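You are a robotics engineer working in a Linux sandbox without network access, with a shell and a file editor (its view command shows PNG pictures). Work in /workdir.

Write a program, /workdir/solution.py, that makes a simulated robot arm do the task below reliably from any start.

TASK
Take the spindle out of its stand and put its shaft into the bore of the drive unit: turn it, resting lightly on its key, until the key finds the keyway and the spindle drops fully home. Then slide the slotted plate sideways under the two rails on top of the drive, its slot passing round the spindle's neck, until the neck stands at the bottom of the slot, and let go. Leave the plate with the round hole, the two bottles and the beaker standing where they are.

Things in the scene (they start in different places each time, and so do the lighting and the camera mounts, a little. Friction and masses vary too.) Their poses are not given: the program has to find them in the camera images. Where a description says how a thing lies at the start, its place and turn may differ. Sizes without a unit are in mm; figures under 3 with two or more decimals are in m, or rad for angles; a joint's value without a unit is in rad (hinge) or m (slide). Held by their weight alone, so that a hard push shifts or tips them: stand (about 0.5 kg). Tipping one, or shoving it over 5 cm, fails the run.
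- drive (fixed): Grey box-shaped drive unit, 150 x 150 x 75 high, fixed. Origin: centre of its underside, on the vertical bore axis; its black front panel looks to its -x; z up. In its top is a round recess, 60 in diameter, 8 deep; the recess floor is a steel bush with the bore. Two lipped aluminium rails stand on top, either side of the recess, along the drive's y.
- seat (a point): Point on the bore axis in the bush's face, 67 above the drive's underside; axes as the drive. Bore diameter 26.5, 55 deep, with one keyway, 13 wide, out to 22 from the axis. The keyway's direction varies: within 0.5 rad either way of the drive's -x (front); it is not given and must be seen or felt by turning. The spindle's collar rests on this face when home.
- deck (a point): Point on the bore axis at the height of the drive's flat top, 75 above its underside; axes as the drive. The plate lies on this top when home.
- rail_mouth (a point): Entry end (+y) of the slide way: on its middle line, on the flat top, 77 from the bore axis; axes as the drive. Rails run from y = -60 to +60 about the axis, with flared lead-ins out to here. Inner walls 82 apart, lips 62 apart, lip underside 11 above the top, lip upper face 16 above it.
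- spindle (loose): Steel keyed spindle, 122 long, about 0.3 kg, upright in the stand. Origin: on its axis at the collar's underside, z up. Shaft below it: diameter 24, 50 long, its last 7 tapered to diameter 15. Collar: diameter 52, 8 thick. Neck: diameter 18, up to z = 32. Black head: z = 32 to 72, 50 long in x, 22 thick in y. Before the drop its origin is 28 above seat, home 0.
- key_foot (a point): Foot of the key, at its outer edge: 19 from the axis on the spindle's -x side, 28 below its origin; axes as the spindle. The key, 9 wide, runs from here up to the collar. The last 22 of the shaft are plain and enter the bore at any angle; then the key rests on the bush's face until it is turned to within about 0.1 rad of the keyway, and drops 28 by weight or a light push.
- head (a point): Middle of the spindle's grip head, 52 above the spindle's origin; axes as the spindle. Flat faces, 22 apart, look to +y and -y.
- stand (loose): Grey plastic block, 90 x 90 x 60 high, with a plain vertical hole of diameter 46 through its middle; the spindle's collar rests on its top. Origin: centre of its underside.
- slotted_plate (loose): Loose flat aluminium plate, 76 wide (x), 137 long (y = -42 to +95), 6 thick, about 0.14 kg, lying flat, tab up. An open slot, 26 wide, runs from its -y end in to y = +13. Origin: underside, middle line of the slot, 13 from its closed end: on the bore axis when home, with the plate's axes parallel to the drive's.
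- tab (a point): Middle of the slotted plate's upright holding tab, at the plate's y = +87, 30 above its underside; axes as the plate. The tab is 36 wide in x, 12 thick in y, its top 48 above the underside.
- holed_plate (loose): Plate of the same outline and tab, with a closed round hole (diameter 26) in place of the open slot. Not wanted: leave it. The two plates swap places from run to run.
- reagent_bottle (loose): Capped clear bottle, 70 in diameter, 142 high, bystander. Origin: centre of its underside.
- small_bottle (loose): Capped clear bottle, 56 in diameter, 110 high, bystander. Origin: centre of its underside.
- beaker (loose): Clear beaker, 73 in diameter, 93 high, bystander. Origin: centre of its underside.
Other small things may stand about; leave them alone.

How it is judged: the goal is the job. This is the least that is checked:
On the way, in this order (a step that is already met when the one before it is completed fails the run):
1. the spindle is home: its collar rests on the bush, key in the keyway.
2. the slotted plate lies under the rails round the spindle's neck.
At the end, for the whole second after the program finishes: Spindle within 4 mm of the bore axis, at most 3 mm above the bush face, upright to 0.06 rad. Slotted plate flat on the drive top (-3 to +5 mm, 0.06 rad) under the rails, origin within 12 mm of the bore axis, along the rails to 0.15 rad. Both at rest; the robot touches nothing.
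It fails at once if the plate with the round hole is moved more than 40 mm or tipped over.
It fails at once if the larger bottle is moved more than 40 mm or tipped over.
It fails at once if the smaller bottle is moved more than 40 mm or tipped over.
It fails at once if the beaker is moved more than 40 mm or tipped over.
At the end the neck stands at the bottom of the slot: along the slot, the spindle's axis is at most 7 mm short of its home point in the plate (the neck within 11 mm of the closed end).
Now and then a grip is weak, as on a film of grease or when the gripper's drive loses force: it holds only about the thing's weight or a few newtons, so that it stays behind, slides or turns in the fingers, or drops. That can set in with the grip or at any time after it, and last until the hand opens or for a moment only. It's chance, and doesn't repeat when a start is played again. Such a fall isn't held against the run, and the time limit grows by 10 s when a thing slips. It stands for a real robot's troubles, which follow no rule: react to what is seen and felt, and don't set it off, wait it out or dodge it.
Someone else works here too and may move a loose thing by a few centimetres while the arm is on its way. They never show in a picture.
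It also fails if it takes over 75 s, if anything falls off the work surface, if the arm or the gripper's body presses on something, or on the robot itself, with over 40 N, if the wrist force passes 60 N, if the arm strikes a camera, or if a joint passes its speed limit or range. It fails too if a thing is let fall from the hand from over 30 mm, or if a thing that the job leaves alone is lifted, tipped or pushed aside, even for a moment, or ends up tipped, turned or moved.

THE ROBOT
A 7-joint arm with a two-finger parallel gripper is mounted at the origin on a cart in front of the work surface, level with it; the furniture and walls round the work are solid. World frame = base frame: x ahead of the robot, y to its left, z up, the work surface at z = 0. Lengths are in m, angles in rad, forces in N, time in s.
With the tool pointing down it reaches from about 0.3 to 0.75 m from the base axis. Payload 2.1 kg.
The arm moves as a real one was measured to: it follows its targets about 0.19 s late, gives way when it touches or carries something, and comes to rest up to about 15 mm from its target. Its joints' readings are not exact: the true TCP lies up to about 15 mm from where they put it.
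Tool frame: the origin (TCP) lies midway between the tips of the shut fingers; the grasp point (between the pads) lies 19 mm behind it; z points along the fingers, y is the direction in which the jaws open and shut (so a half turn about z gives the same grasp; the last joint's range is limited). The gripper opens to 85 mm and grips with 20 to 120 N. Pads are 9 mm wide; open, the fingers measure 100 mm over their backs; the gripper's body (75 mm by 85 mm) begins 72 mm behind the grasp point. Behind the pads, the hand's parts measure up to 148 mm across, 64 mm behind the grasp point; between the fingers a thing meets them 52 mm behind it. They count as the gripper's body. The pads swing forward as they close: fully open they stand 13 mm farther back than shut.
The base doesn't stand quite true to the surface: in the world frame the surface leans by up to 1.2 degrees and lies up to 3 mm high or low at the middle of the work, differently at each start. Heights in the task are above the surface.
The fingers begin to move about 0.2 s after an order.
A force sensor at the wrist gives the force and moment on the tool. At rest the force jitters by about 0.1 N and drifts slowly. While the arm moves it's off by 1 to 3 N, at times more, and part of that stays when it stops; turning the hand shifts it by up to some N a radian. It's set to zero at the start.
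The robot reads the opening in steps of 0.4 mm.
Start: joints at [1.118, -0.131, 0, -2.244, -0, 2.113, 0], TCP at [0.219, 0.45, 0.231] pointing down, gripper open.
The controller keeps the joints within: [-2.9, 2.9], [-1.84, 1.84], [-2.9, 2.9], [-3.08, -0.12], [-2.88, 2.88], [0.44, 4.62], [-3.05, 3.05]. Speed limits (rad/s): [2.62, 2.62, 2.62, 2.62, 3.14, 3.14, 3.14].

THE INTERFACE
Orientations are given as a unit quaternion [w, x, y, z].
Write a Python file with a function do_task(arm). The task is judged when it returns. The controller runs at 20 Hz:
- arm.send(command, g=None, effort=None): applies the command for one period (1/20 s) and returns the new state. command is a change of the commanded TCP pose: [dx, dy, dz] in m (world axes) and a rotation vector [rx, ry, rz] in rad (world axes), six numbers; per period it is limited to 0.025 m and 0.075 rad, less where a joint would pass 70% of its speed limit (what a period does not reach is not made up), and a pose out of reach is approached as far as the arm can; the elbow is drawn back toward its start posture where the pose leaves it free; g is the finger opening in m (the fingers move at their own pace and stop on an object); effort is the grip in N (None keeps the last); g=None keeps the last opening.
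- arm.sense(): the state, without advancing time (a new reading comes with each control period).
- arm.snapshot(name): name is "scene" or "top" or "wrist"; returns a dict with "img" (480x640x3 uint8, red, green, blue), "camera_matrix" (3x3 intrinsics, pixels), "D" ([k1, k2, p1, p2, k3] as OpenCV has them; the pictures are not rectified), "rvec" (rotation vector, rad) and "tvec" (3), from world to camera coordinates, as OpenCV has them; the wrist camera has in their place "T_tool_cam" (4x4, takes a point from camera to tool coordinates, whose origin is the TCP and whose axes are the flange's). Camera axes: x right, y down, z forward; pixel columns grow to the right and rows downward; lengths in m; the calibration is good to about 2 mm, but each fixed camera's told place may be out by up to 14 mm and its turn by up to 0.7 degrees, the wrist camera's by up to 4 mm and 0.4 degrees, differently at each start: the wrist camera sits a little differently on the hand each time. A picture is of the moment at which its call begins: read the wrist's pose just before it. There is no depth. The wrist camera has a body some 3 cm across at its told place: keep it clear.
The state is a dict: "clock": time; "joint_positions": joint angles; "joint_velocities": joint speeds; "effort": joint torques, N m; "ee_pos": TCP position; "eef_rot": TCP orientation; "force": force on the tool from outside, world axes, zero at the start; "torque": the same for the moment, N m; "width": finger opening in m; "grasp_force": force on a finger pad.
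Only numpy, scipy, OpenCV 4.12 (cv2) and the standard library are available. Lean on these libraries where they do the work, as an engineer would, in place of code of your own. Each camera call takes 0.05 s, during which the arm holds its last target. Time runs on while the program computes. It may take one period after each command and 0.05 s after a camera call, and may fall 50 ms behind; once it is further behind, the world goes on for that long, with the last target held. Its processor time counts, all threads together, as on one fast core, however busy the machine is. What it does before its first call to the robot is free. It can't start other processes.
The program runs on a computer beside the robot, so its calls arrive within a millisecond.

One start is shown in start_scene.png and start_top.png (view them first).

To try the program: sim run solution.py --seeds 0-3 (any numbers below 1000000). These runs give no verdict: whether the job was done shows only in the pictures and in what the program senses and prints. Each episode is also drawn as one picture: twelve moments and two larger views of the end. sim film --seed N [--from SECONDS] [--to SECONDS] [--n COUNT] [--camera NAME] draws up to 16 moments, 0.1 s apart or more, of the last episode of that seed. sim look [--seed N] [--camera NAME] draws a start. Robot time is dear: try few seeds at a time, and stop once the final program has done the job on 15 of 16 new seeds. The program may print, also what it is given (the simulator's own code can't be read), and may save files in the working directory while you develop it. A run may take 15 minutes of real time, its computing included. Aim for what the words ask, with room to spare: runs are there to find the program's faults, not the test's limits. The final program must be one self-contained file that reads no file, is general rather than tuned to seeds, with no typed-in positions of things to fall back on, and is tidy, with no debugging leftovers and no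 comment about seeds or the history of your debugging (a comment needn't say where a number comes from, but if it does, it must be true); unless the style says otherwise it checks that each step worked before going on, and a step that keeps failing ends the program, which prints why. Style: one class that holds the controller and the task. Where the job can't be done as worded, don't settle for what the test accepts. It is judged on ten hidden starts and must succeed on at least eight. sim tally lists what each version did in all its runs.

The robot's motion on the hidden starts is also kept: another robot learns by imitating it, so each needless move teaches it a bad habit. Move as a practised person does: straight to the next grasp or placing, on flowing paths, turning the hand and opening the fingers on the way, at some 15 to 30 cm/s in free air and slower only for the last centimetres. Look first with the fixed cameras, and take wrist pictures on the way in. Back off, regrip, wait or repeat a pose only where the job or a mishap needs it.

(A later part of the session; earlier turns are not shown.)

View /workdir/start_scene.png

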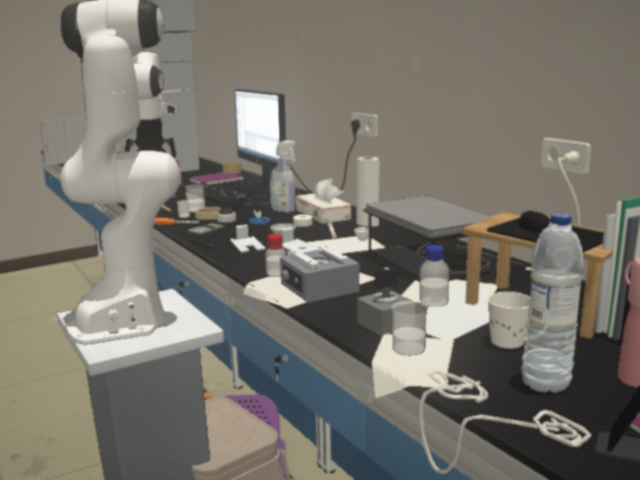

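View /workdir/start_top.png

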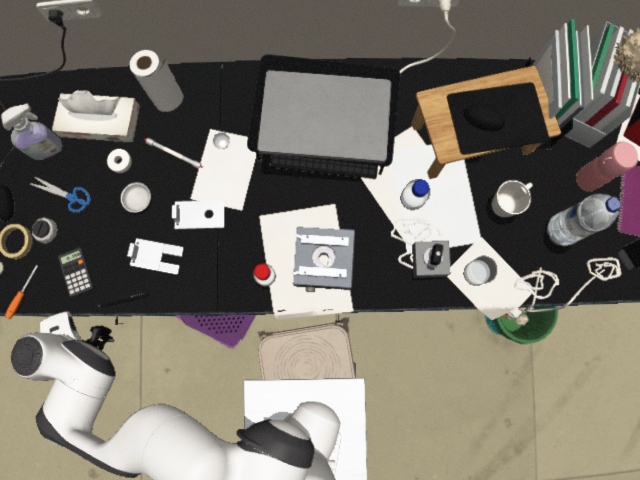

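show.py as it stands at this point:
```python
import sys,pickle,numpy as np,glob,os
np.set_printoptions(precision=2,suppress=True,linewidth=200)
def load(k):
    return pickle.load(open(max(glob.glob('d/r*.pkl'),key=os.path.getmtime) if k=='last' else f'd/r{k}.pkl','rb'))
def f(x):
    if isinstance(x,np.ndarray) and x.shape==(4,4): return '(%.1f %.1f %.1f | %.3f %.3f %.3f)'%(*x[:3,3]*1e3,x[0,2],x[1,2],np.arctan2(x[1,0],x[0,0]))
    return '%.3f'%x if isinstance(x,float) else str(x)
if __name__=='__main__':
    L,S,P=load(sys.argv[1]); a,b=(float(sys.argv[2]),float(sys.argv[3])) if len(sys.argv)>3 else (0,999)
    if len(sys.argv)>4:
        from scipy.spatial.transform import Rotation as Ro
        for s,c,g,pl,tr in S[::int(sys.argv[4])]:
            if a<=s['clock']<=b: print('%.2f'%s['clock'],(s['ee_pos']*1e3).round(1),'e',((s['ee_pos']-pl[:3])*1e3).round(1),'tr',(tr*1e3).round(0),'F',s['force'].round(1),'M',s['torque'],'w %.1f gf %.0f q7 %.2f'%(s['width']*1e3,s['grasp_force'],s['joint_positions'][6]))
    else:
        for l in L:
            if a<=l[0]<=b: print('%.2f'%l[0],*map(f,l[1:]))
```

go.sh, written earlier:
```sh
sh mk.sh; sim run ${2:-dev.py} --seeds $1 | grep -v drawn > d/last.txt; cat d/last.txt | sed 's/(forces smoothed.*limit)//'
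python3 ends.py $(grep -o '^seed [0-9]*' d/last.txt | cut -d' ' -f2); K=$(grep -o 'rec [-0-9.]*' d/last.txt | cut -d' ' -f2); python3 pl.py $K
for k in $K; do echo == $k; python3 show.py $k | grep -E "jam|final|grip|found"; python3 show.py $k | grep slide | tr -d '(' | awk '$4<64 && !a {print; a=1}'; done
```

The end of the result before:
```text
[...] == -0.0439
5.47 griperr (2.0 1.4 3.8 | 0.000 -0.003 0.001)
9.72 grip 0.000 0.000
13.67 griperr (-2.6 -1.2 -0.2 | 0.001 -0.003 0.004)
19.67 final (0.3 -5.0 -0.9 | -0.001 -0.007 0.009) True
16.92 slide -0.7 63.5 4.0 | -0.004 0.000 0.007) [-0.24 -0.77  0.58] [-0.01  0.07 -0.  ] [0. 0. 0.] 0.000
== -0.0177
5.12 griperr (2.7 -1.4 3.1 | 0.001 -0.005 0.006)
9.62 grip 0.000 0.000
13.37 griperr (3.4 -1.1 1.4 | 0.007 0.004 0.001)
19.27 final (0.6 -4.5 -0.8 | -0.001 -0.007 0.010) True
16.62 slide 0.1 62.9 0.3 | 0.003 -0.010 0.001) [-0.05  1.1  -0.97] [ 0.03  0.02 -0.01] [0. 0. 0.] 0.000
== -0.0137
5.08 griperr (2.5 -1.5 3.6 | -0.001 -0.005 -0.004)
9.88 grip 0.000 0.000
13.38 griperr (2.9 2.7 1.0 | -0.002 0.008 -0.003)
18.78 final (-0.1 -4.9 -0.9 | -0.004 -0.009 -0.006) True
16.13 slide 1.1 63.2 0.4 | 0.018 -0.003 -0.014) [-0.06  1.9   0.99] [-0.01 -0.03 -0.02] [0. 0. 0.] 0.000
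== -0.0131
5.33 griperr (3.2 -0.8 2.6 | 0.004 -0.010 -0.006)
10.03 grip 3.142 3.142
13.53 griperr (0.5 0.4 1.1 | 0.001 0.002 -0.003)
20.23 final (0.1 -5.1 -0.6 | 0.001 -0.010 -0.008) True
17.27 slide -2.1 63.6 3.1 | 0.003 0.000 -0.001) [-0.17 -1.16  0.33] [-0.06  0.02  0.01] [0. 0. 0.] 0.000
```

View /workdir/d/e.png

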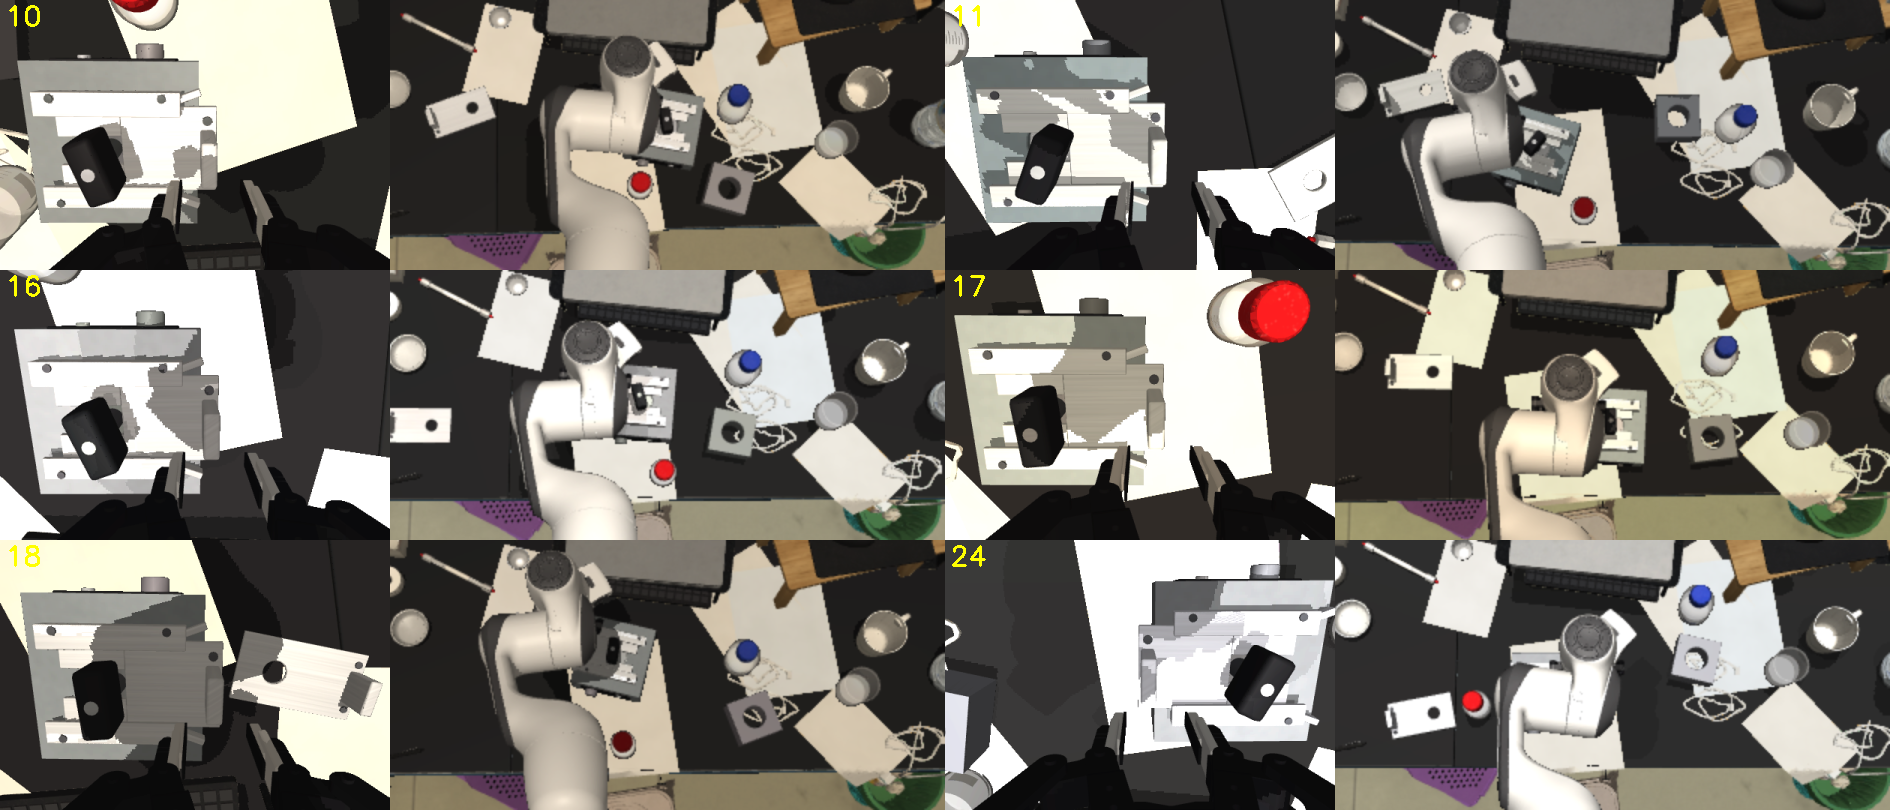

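```bash
cd /workdir; python3 - <<'E'
import glob,pickle,numpy as np
for f in glob.glob('d/r*.pkl'):
    L,S,P=pickle.load(open(f,'rb'))
    g=[s[0]['grasp_force'] for i,s in enumerate(S) if i>12 and all(x[2]==0 for x in S[i-12:i+1])]
    h=[np.linalg.norm(l[2][:3,3]) for l in L if l[1]=='held']
    print(f,round(min(g)),round(max(h)*1e3,1),end=' | ')
E
cat > inj.py <<'E'

_PLAN={'-0.0396':('plate',.07,.5,.04),'-0.0423':('spindle',-.001,.9,.0235),'-0.0177':('spindle',.095,.5,.04),'-0.0137':('plate',-.001,.9,.0135),
       '-0.0439':('spindle',.06,.10,.0222),'-0.0127':('key',0,0,0)}
_send=_Arm.send;_st={}
def _s(s,c,g=None,e=None):
    b=_R[0];name,h,dur,w=_PLAN['%.4f'%_P[1][2]['tvec'][0]];t=_cur[0]['clock']
    if name=='key': b.keyway_votes[0]=np.exp(-(KEYWAY_ANGLES-.3)**2*100)*1e4;b.keyway_votes[1]=1e4
    if b.part and b.part.name==name and 't' not in _st:
        _st.setdefault('z',_cur[0]['ee_pos'][2])
        if _cur[0]['ee_pos'][2]-_st['z']>h: _st['t']=t;print('inject',t)
    if 't' in _st and t<_st['t']+dur-.01: g=max(g,w)
    return _send(s,c,g,e)
_Arm.send=_s
E
cat main.py rec.py inj.py > devi.py; sh go.sh 10,11,17,18,16,13 devi.py
```

View /workdir/d/e.png

```text
d/r-0.0131.pkl 69 1.0 | d/r-0.0233.pkl 68 1.5 | d/r-0.0572.pkl 68 1.8 | d/r-0.0403.pkl 69 2.5 | d/r-0.0228.pkl 69 3.9 | d/r-0.0394.pkl 69 1.2 | d/r-0.0253.pkl 69 88.3 | d/r-0.0654.pkl 68 1.7 | d/r-0.0396.pkl 69 5.4 | d/r-0.0198.pkl 69 1.8 | d/r-0.0439.pkl 68 1.7 | d/r-0.0488.pkl 68 1.5 | d/r-0.0266.pkl 69 1.5 | d/r-0.0127.pkl 68 1.5 | d/r-0.0423.pkl 69 3.2 | d/r-0.0302.pkl 10 4.4 | d/r-0.0137.pkl 68 4.9 | d/r-0.0177.pkl 68 0.7 | seed 10: ran (27.34 s, 1.39 s of it while the program computed)
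  peaks : {'wrist_N': 5.52, 'joint_speed': 0.41}
  printed:
    inject 14.6083
    Trying again: the plate has slid out of the fingers.
    Done: the spindle is home and the plate is round its neck.
    rec -0.0396 t=26.0
seed 11: ran (24.35 s, 0.7 s of it while the program computed)
  peaks : {'wrist_N': 4.57, 'joint_speed': 0.48}
  printed:
    inject 5.35
    Trying again: the spindle has slid out of the fingers.
    Done: the spindle is home and the plate is round its neck.
    rec -0.0423 t=23.1
seed 17: ran (9.97 s, 0.82 s of it while the program computed)
  peaks : {'wrist_N': 4.15, 'joint_speed': 0.35}
  printed:
    inject 6.3
    Trying again: the spindle has slid out of the fingers.
    Stopped: the spindle is not to be seen upright anywhere below the hand.
    rec -0.0177 t=8.5
seed 18: ran (23.78 s, 0.68 s of it while the program computed)
  peaks : {'wrist_N': 4.49, 'joint_speed': 0.32}; upsets: ['slotted_plate was moved 35 mm at 11.6 s']
  printed:
    inject 13.3833
    Trying again: the plate has slid out of the fingers.
    Done: the spindle is home and the plate is round its neck.
    rec -0.0137 t=22.5
seed 16: ran (9.13 s, 0.83 s of it while the program computed)
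  peaks : {'wrist_N': 5.2, 'joint_speed': 0.28}
  printed:
    inject 5.9167
    Trying again: the spindle has slid out of the fingers.
    Stopped: the spindle is not to be seen upright anywhere below the hand.
    rec -0.0439 t=7.7
seed 13: ran (27.22 s, 0.67 s of it while the program computed)
  peaks : {'wrist_N': 23.93, 'joint_speed': 0.25}; upsets: ['slotted_plate was moved 32 mm at 18.4 s']
  printed:
    Trying again: the spindle slipped in the fingers.
    Done: the spindle is home and the plate is round its neck.
    rec -0.0127 t=25.9
6 run
== -0.0396
5.06 griperr (1.5 0.9 3.2 | -0.003 -0.001 -0.003)
9.56 grip 0.000 0.000
13.61 griperr (0.5 2.4 0.7 | -0.001 0.003 -0.005)
17.26 found (543.3 175.1 7.0 | -0.005 0.007 0.936) 0.9195065
17.26 grip 0.000 0.000
20.39 griperr (0.8 1.7 -3.1 | 0.002 0.002 -0.006)
25.89 final (0.5 -5.0 -1.3 | -0.001 -0.005 0.005) True
23.09 slide 2.2 62.9 -0.6 | 0.015 -0.008 -0.008) [0.19 1.33 1.25] [ 0.04  0.01 -0.01] [0. 0. 0.] 0.000
== -0.0423
5.35 griperr (2.1 1.9 1.9 | 0.003 -0.003 -0.015)
9.55 griperr (2.3 0.9 1.7 | 0.002 -0.003 -0.001)
14.50 grip 0.000 0.000
17.35 griperr (-0.1 -3.1 0.9 | 0.002 -0.000 0.001)
22.90 final (-0.3 -5.2 -0.7 | -0.003 -0.007 -0.003) True
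20.10 slide 2.3 63.0 2.8 | -0.005 0.001 0.006) [ 0.13 -0.83 -0.21] [-0.03  0.02  0.  ] [0. 0. 0.] 0.000
== -0.0177
5.30 griperr (2.8 -1.3 3.1 | 0.001 -0.006 0.006)
8.50 found (469.2 -116.7 101.3 | 0.019 -0.019 -0.511) 0.45523334
== -0.0137
5.08 griperr (2.5 -1.5 3.6 | -0.001 -0.005 -0.004)
9.88 grip 0.000 0.000
13.38 griperr (2.9 2.7 1.0 | -0.002 0.008 -0.003)
15.18 grip 0.000 0.000
16.88 griperr (0.5 0.0 0.6 | -0.000 -0.001 0.000)
22.33 final (0.0 -4.2 -0.9 | -0.003 -0.009 0.010) True
19.68 slide -0.6 63.5 3.7 | 0.018 -0.011 -0.014) [ 0.08 -0.28  0.03] [ 0.02 -0.02 -0.01] [0. 0. 0.] 0.000
== -0.0439
5.12 griperr (2.1 1.4 3.8 | 0.000 -0.003 0.001)
7.67 found (536.9 -60.7 68.7 | -0.051 -0.109 1.208) 0.2868785
== -0.0127
4.97 griperr (3.3 -0.4 3.8 | 0.002 -0.008 0.002)
9.42 griperr (-0.3 -0.2 -0.4 | 0.002 -0.002 -0.008)
17.12 grip 0.000 0.000
20.67 griperr (2.7 0.5 0.5 | 0.007 0.008 -0.005)
25.77 final (0.0 -5.3 -0.8 | -0.006 -0.011 0.002) True
23.12 slide 0.9 63.9 1.6 | 0.002 -0.009 -0.000) [-0.48  1.73 -0.37] [ 0.06  0.03 -0.01] [0. 0. 0.] 0.000
```

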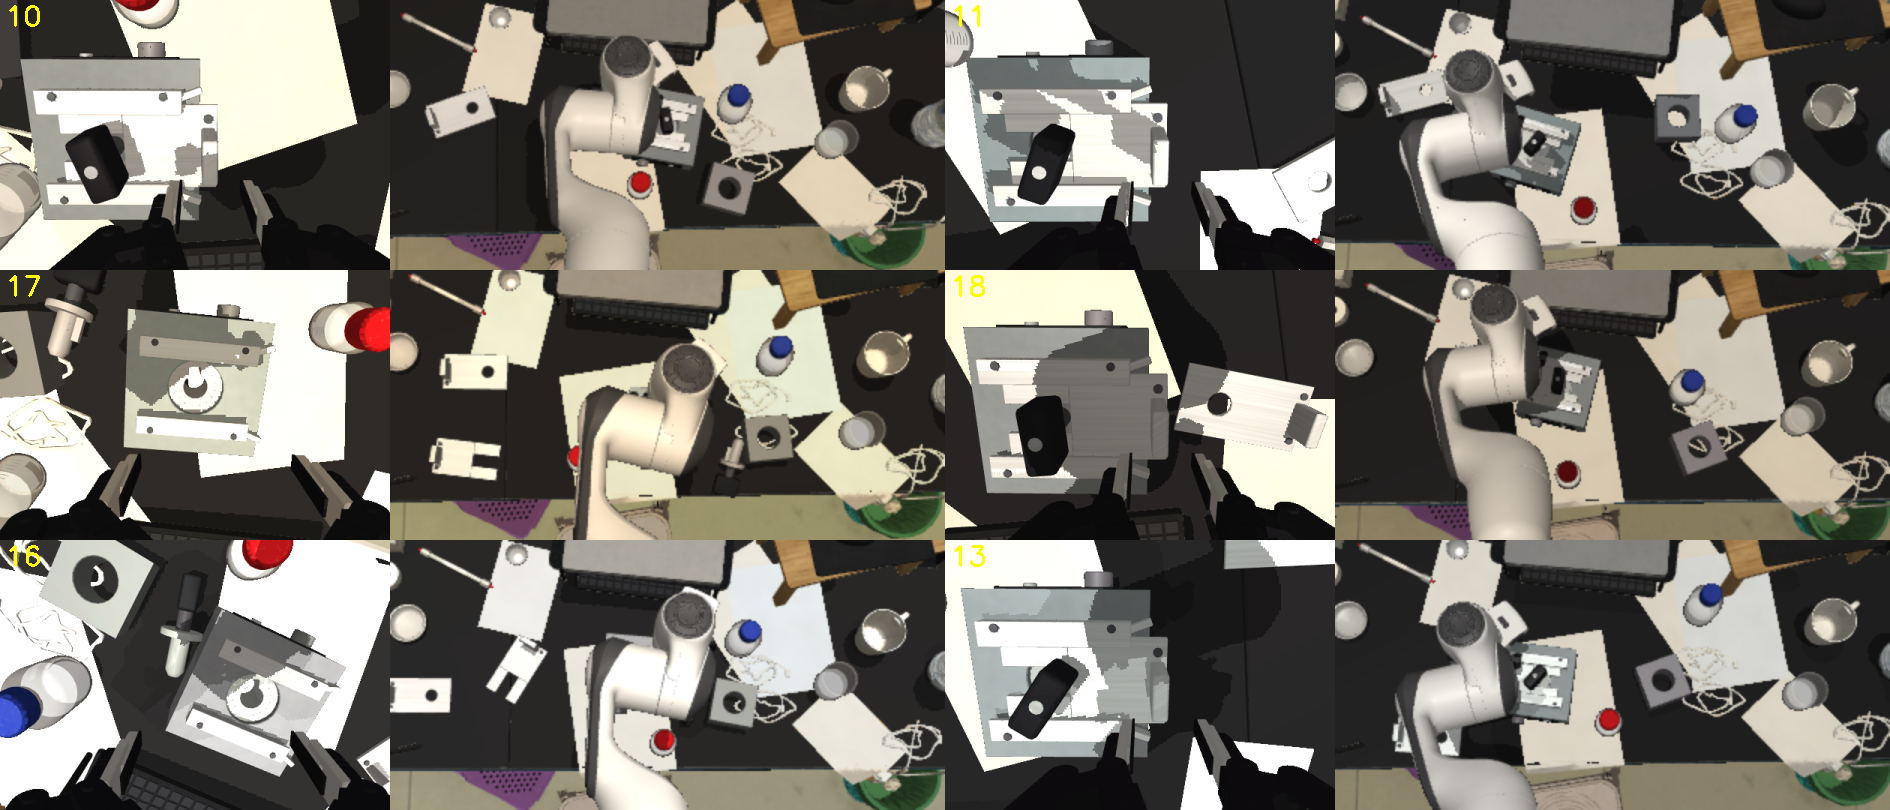

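```bash
cd /workdir; python3 show.py -0.0127 4.9 17.2 | awk '!/ins/ || NR%4==0' | grep -v drive; python3 show.py -0.0127 4.8 9.6 2; python3 - <<'E'
from show import *
L,S,P=load('-0.0302')
print([(round(s[0]['clock'],2),round(s[0]['grasp_force']),round(s[0]['width']*1e3,1)) for s in S if s[2]==0 and s[0]['grasp_force']<60])
E
python3 show.py -0.0302 15.5 17.5 | grep held;python3 show.py -0.0396 5 6 | grep held
```

```text
4.97 griperr (3.3 -0.4 3.8 | 0.002 -0.008 0.002)
4.97 held (0.9 0.8 0.9 | 0.002 -0.000 0.002) 0.833 68.370 20.299
5.42 held (0.0 -0.0 -0.1 | 0.001 -0.000 -0.002) 0.857 68.372 20.299
5.82 held (0.8 0.1 -5.6 | -0.006 0.000 0.007) 0.928 72.417 20.299
6.07 held (0.0 -0.0 0.0 | -0.003 0.000 0.002) 0.843 119.822 19.150
7.67 spindle (501.3 -224.9 62.7 | 0.021 0.014 0.227) 0.917
7.87 spindle (501.3 -225.0 62.5 | 0.019 0.015 0.227) 0.917
8.22 spindle (501.4 -225.0 62.7 | 0.019 0.015 0.226) 0.917
9.42 griperr (-0.3 -0.2 -0.4 | 0.002 -0.002 -0.008)
9.42 held (-0.1 0.9 0.3 | -0.001 0.000 0.003) 0.841 69.838 20.299
9.97 held (0.0 0.0 -0.1 | 0.000 0.000 -0.001) 0.867 68.542 20.299
10.37 held (-0.0 -0.0 0.0 | -0.000 -0.001 -0.001) 0.916 68.507 20.299
10.77 held (-0.3 -0.1 0.3 | 0.001 -0.000 0.001) 0.831 68.452 20.299
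11.17 held (-0.2 -0.2 0.4 | -0.001 0.001 -0.002) 0.831 68.436 20.299
11.57 held (-0.6 -0.3 0.8 | 0.001 0.000 0.002) 0.747 68.458 20.299
11.72 keyway 0.300 [0.   0.   0.   0.   0.   0.   0.   0.   0.   0.   0.   0.   0.04 0.24 0.7  1.   0.7  0.24 0.04 0.   0.  ] [10000. 10000. 10000. 10000. 10000. 10000. 10000.]
11.92 ins (-3.0 -1.7 127.3 | 0.008 0.002 0.299) [ 0.74 -0.09 -0.23] [-0.03 -0.02  0.01] False
12.07 held (-0.2 -0.3 0.4 | -0.001 0.000 -0.002) 0.855 68.463 20.299
12.27 ins (1.3 0.8 123.2 | -0.003 -0.002 0.293) [ 0.11 -0.41  0.56] [-0.05 -0.02  0.  ] False
12.47 ins (1.6 0.9 114.1 | -0.001 -0.004 0.293) [0.71 0.6  1.12] [-0.05 -0.03 -0.02] False
12.57 held (-0.1 -0.2 0.3 | -0.001 0.001 -0.001) 0.893 68.465 20.299
12.82 ins (-0.7 0.9 93.8 | 0.005 -0.007 0.292) [0.28 0.31 0.24] [-0.06 -0.01  0.01] False
13.02 ins (0.8 1.4 92.9 | -0.000 -0.008 0.293) [-1.16 -0.29  6.74] [-0.1   0.6  -0.01] True
13.07 held (-0.4 -0.3 0.6 | 0.001 0.000 -0.002) 0.855 69.221 20.299
13.17 ins (0.7 1.1 93.2 | 0.001 -0.004 0.311) [-0.81 -0.56  6.66] [-0.14  0.47 -0.02] True
13.37 ins (0.8 1.1 93.3 | -0.000 -0.002 0.368) [-1.03  0.6   7.25] [ 0.07  0.45 -0.04] True
13.57 ins (0.9 1.0 93.3 | -0.001 -0.002 0.429) [-0.48  0.54  4.97] [ 0.2   0.33 -0.01] True
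13.57 held (-0.2 -0.2 0.4 | -0.000 0.001 -0.003) 0.881 69.099 20.299
13.72 ins (1.4 0.2 93.2 | -0.001 -0.002 0.426) [0.1  0.61 4.19] [ 0.19  0.1  -0.03] True
13.92 ins (1.7 -0.5 93.2 | -0.002 -0.002 0.377) [-0.83  0.34  3.05] [0.07 0.32 0.01] True
14.07 held (-0.1 -0.2 0.2 | 0.000 0.000 -0.003) 0.892 68.667 20.299
14.27 ins (1.5 -0.3 93.0 | -0.001 -0.002 0.223) [ 0.18 -0.2   1.41] [-0.1 -0.   0. ] True
14.47 ins (1.6 -0.3 93.0 | -0.001 -0.002 0.134) [ 0.54 -0.62  1.22] [-0.15 -0.03  0.01] True
14.57 held (-0.1 -0.2 0.1 | 0.000 0.001 -0.003) 0.917 68.723 20.299
14.82 ins (1.4 -0.0 92.8 | -0.001 -0.001 -0.003) [ 0.3 -1.   3.9] [-0.28  0.02  0.02] True
15.02 ins (1.5 -0.7 92.8 | -0.001 -0.000 -0.094) [ 1.24 -0.83  3.6 ] [-0.29  0.01 -0.  ] True
15.07 held (-0.1 -0.2 0.1 | 0.000 -0.000 -0.001) 0.917 68.898 20.299
15.17 ins (1.1 0.2 92.7 | -0.001 -0.001 -0.153) [ 0.38 -0.46  3.69] [-0.26 -0.05  0.  ] True
15.37 ins (0.7 0.8 92.7 | -0.001 -0.001 -0.226) [0.86 0.06 3.12] [-0.2  -0.01 -0.  ] True
15.57 ins (0.5 0.3 92.4 | -0.000 -0.001 -0.318) [ 0.36 -0.75  1.81] [-0.14 -0.08 -0.01] True
15.57 held (-0.1 -0.2 0.1 | 0.000 0.000 -0.002) 0.880 68.742 20.299
15.72 ins (-1.2 0.8 91.2 | 0.002 0.000 -0.375) [ 2.67  0.3  -0.16] [-0.1  -0.69 -0.02] True
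15.92 ins (-0.9 -0.0 91.2 | 0.002 0.000 -0.454) [ 2.11  0.27 -0.24] [ 0.03 -0.58 -0.03] True
16.07 held (0.0 -0.2 0.0 | -0.001 0.000 -0.003) 0.893 68.483 20.299
16.27 ins (-1.0 0.3 88.7 | -0.001 0.000 -0.562) [1.69 0.3  0.57] [ 0.08 -0.47 -0.03] False
16.47 ins (-0.9 0.3 82.2 | -0.001 0.000 -0.562) [1.41 0.42 1.09] [ 0.09 -0.33 -0.01] False
16.57 held (0.0 -0.2 0.0 | -0.001 0.001 -0.004) 0.869 68.524 20.299
16.82 ins (-0.0 -0.7 64.5 | 0.004 0.001 -0.564) [-0.44 -0.16  8.91] [0.18 0.65 0.01] False
17.12 grip 0.000 0.000
4.82 [ 504.5 -224.3   91.6] e [ 2.8 -0.6 -3.9] tr [ -1.   2.  -0.  11. -17.   7.] F [0.4 0.2 0.1] M [ 0.02 -0.04 -0.  ] w 29.1 gf 0 q7 -0.72
4.92 [ 505.2 -223.3   92.2] e [ 3.5  0.4 -3.6] tr [ -2.   3.   0.  10. -17.   8.] F [ 0.6  0.3 -2.1] M [-0.02 -0.06 -0.02] w 20.3 gf 68 q7 -0.72
5.07 [ 504.2 -222.4   92. ] e [ 2.5  1.4 -3.9] tr [ -3.   2.   2.   8. -17.   9.] F [ 0.4  0.4 -1.6] M [-0.03 -0.15 -0.01] w 20.3 gf 69 q7 -0.72
5.17 [ 503.1 -222.6   92.1] e [ 1.4  1.2 -3.9] tr [ -4.   1.   3.   5. -17.   9.] F [ 1.2  0.9 -1.8] M [ 0.02 -0.07  0.  ] w 20.3 gf 68 q7 -0.72
5.27 [ 501.8 -223.4   92.4] e [ 0.1  0.4 -3.9] tr [ -4.   1.   5.   2. -16.   9.] F [ 0.9  1.5 -3.6] M [ 0.18 -0.31 -0.04] w 20.3 gf 68 q7 -0.72
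5.37 [ 502.7 -224.4   95.4] e [ 0.9 -0.6 -3.7] tr [ -4.   0.   6.  -0. -16.   7.] F [ 0.7 -0.3 -3.8] M [ 0.01 -0.04 -0.01] w 20.3 gf 68 q7 -0.72
5.52 [ 504.1 -225.8  109.7] e [ 2.3 -2.   2.5] tr [ -5.   1.   7.  -1. -15.   4.] F [ 0.6  0.5 -2.9] M [ 0.03  0.01 -0.01] w 20.3 gf 68 q7 -0.71
5.62 [ 503.3 -224.5  124.8] e [ 1.6 -0.9 -6.3] tr [ -6.   1.   7.   0. -11.   0.] F [-0.3  1.3 -3.4] M [-0.01 -0.03 -0.01] w 20.3 gf 68 q7 -0.69
5.72 [ 501.5 -221.2  144.1] e [-0.2  1.4 -4.1] tr [-7.  2.  8.  1. -7. -3.] F [ 0.8 -0.5 -4.3] M [-0.04 -0.01 -0.01] w 20.3 gf 73 q7 -0.68
5.82 [ 501.4 -215.1  166.5] e [-0.5  3.4 -0.6] tr [-7.  1.  8. -1. -5. -5.] F [-0.7  1.  -2.7] M [-0.12  0.02 -0.  ] w 20.3 gf 72 q7 -0.65
5.97 [ 504.5 -197.9  194.8] e [1.9 3.7 2. ] tr [-7. -0.  8. -3. -3. -6.] F [ 1.   1.9 -0.1] M [ 0.12 -0.04 -0.02] w 19.1 gf 120 q7 -0.60
6.07 [ 505.2 -189.   204.6] e [2.2 1.8 1.5] tr [-6. -1.  7. -5.  2. -7.] F [ 1.3  1.7 -1.5] M [ 0.14 -0.01 -0.01] w 19.1 gf 120 q7 -0.58
6.22 [ 503.3 -185.4  208.2] e [ 0.1  0.2 -0.6] tr [-7. -1.  7. -6.  6. -9.] F [ 0.7  0.8 -1.5] M [ 0.06 -0.01 -0.01] w 19.1 gf 120 q7 -0.57
6.32 [ 502.  -186.1  207.9] e [-1.2 -0.1 -1.2] tr [ -7.  -1.   7.  -6.   8. -10.] F [ 0.4  0.8 -3. ] M [ 0.02 -0.01 -0.02] w 19.1 gf 120 q7 -0.57
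6.42 [ 501.3 -187.3  207.6] e [-1.9 -0.1  0. ] tr [ -7.  -1.   7.  -7.  10. -11.] F [ 0.8  0.8 -1.8] M [ 0.03 -0.02 -0.01] w 19.1 gf 120 q7 -0.57
6.52 [ 499.8 -189.1  204.5] e [-3.3  0.1  2.1] tr [ -6.  -1.   7.  -7.  11. -11.] F [ 1.2  0.8 -2.2] M [ 0.05 -0.08 -0.01] w 19.1 gf 120 q7 -0.57
6.62 [ 497.8 -192.4  195.5] e [-5.4  0.5  3.8] tr [-4. -1.  7. -8. 10. -9.] F [ 0.2  1.5 -1.6] M [ 0.08  0.02 -0.03] w 19.1 gf 120 q7 -0.57
6.72 [ 498.8 -199.   178.5] e [-4.4 -0.4  4.2] tr [-2. -2.  7. -9.  7. -5.] F [-0.7 -1.  -2.1] M [ 0.08 -0.06 -0.01] w 19.1 gf 120 q7 -0.57
6.82 [ 500.2 -207.7  155.3] e [-3.2 -1.9  2.8] tr [-1. -1.  7. -8.  4. -1.] F [ 2.3  0.9 -2. ] M [ 0.03 -0.09 -0.01] w 19.1 gf 120 q7 -0.58
6.92 [ 500.  -215.7  131.1] e [-3.5 -2.6  0.7] tr [ 1. -0.  7. -4.  2.  2.] F [-0.5  0.1 -4.4] M [-0.01 -0.08 -0.02] w 19.1 gf 120 q7 -0.60
7.02 [ 504.7 -219.9  121.3] e [ 1.1 -0.7  9.2] tr [ 1.  0.  7. -1. -0.  3.] F [ 3.3 -1.  -0.5] M [-0.08 -0.38  0.01] w 19.1 gf 120 q7 -0.62
7.12 [ 504.5 -221.7  113.3] e [ 0.9  1.3 12.8] tr [ 1.  1.  6.  3. -2.  3.] F [-0.   0.5 -2.6] M [ 0.06 -0.07 -0.02] w 19.1 gf 120 q7 -0.63
7.22 [ 502.2 -223.5  103.1] e [-1.4  1.2  7.5] tr [ 1.  1.  6.  6. -4.  4.] F [ 0.5  1.2 -3. ] M [ 0.05 -0.06 -0.02] w 19.1 gf 120 q7 -0.64
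7.32 [ 502.3 -224.7   96.2] e [-1.4  0.1  1.1] tr [ 2.  0.  6.  7. -8.  4.] F [-0.9  3.8 10.7] M [ 0.99  0.16 -0.06] w 19.1 gf 123 q7 -0.64
7.42 [ 503.8 -224.7   96.4] e [ 0.1 -0.1  0.5] tr [  3.   0.   6.   8. -12.   4.] F [ 0.4  0.5 -2.5] M [ 0.06 -0.06 -0.02] w 19.1 gf 120 q7 -0.64
7.52 [ 504.  -224.9   96.4] e [ 0.4 -0.6 -0.2] tr [  3.   1.   6.   9. -15.   4.] F [ 0.6  0.6 -2.4] M [ 0.03 -0.06 -0.01] w 19.1 gf 120 q7 -0.64
7.62 [ 504.6 -225.5   96.8] e [ 1.  -1.3 -0. ] tr [  2.   1.   6.  10. -18.   4.] F [0.2 0.2 0.3] M [ 0.02 -0.02 -0.03] w 32.6 gf 0 q7 -0.64
7.77 [ 505.7 -226.    98.6] e [ 2.1 -1.8  1.7] tr [  2.   1.   6.  10. -19.   4.] F [0.9 0.5 0.2] M [ 0.02 -0.03  0.  ] w 46.0 gf 0 q7 -0.64
7.87 [ 506.1 -225.8   99.3] e [ 2.5 -1.6  2.5] tr [  1.   2.   5.  11. -19.   5.] F [0.3 1.1 0.2] M [ 0.03 -0.01 -0.01] w 50.2 gf 0 q7 -0.64
8.02 [ 506.6 -224.9   99.3] e [ 3.3 -0.6  2.4] tr [  0.   3.   4.  12. -19.   5.] F [ 0.6  0.4 -0. ] M [ 0.03 -0.01 -0.02] w 50.2 gf 0 q7 -0.65
8.12 [ 506.7 -224.1   99.1] e [4.  0.3 1.9] tr [ -1.   3.   4.  11. -18.   5.] F [0.2 0.4 0.1] M [ 0.04 -0.02 -0.01] w 50.2 gf 0 q7 -0.65
8.22 [ 506.1 -223.2   98.4] e [3.9 1.2 1.1] tr [ -3.   2.   3.  10. -16.   6.] F [ 0.4  0.5 -0. ] M [ 0.03 -0.02 -0.02] w 50.2 gf 0 q7 -0.65
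8.37 [ 504.2 -222.5   96.8] e [ 2.2  2.  -0.4] tr [ -4.   2.   3.   7. -14.   8.] F [ 0.3  0.9 -0.3] M [ 0.03 -0.02 -0.02] w 50.2 gf 0 q7 -0.65
8.47 [ 503.2 -222.6   96.1] e [ 1.2  1.9 -0.8] tr [ -5.   1.   3.   3. -12.  11.] F [ 0.8  0.7 -0.3] M [ 0.03 -0.03 -0.01] w 50.2 gf 0 q7 -0.65
8.57 [ 502.5 -223.3   95.9] e [ 0.5  1.2 -0.8] tr [ -5.   0.   3.   0. -12.  12.] F [0.7 0.8 0.1] M [ 0.01 -0.03 -0.02] w 50.2 gf 0 q7 -0.65
8.67 [ 502.2 -224.1   96. ] e [ 0.2  0.5 -0.4] tr [ -5.   0.   3.  -2. -12.  13.] F [1.1 0.6 0.1] M [ 0.02 -0.03 -0.01] w 50.2 gf 0 q7 -0.65
8.77 [ 502.2 -224.4   96.2] e [0.2 0.1 0.1] tr [ -5.  -0.   4.  -4. -12.  12.] F [0.7 0.3 0.3] M [ 0.03 -0.02 -0.01] w 50.2 gf 0 q7 -0.65
8.87 [ 502.2 -224.5   96.2] e [0.1 0.  0.4] tr [ -6.  -0.   3.  -6. -12.  11.] F [0.5 0.5 0.2] M [ 0.05 -0.03 -0.02] w 50.2 gf 0 q7 -0.65
8.97 [ 502.  -224.5   96.1] e [-0.   0.1  0.4] tr [ -6.  -0.   3.  -7. -12.  10.] F [0.2 0.6 0.1] M [ 0.02 -0.03 -0.02] w 50.2 gf 0 q7 -0.65
9.07 [ 501.9 -224.4   95.9] e [-0.1  0.1  0.3] tr [ -6.  -0.   3.  -8. -11.   9.] F [0.7 0.3 0. ] M [ 0.03 -0.03 -0.01] w 50.2 gf 0 q7 -0.65
9.17 [ 501.8 -224.4   95.7] e [-0.2  0.1  0.1] tr [ -5.  -0.   3.  -9. -11.   7.] F [ 0.7  0.9 -0.1] M [ 0.02 -0.03 -0.  ] w 44.0 gf 0 q7 -0.65
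9.27 [ 501.8 -224.5   95.7] e [-0.2  0.   0. ] tr [ -5.  -0.   3. -10. -11.   4.] F [ 0.6  0.5 -0.1] M [ 0.03 -0.04 -0.01] w 29.1 gf 0 q7 -0.65
9.37 [ 502.1 -224.7   96.4] e [ 0.1 -0.2  0.7] tr [ -5.  -0.   3. -11. -11.   2.] F [ 0.3  0.8 -2.2] M [ 0.02 -0.06 -0.01] w 20.3 gf 68 q7 -0.65
9.52 [ 501.7 -224.5   96. ] e [-0.3  0.1  0.4] tr [ -5.  -0.   3. -11. -10.  -1.] F [0.6 0.4 0.7] M [ 0.03 -0.06  0.  ] w 20.3 gf 69 q7 -0.65
[(4.83, 0, 50.2), (4.88, 0, 50.2), (4.92, 0, 50.2), (4.97, 0, 50.2), (5.03, 0, 44.0), (5.08, 0, 36.8), (5.12, 0, 29.1), (5.17, 9, 21.8), (15.22, 0, 36.0), (15.28, 0, 36.0), (15.32, 0, 36.0), (15.38, 0, 36.0), (15.43, 0, 29.9), (15.47, 0, 22.6), (15.53, 0, 14.9), (15.88, 58, 10.0), (15.93, 11, 11.5), (15.97, 11, 11.5), (16.02, 10, 11.5), (16.07, 10, 11.5)]
15.62 held (-0.2 0.3 0.4 | -0.000 0.001 -0.005) 0.870 69.919 9.575
16.18 held (1.1 0.2 -3.9 | -0.003 0.000 0.004) 0.869 75.516 9.192
16.57 held (1.0 0.2 -3.9 | -0.003 -0.000 0.003) 0.843 75.549 9.192
16.98 held (1.0 0.1 -4.1 | -0.003 -0.000 0.004) 0.843 75.583 9.192
17.38 held (1.1 0.2 -4.3 | -0.003 -0.001 0.006) 0.855 75.571 9.192
5.06 held (-1.3 0.2 5.2 | 0.008 0.002 0.025) 0.651 68.431 20.299
5.56 held (1.9 0.1 -2.6 | -0.005 0.002 -0.000) 0.802 117.411 19.533
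5.96 held (1.8 0.0 -2.4 | -0.005 0.001 -0.001) 0.794 117.388 19.533
```

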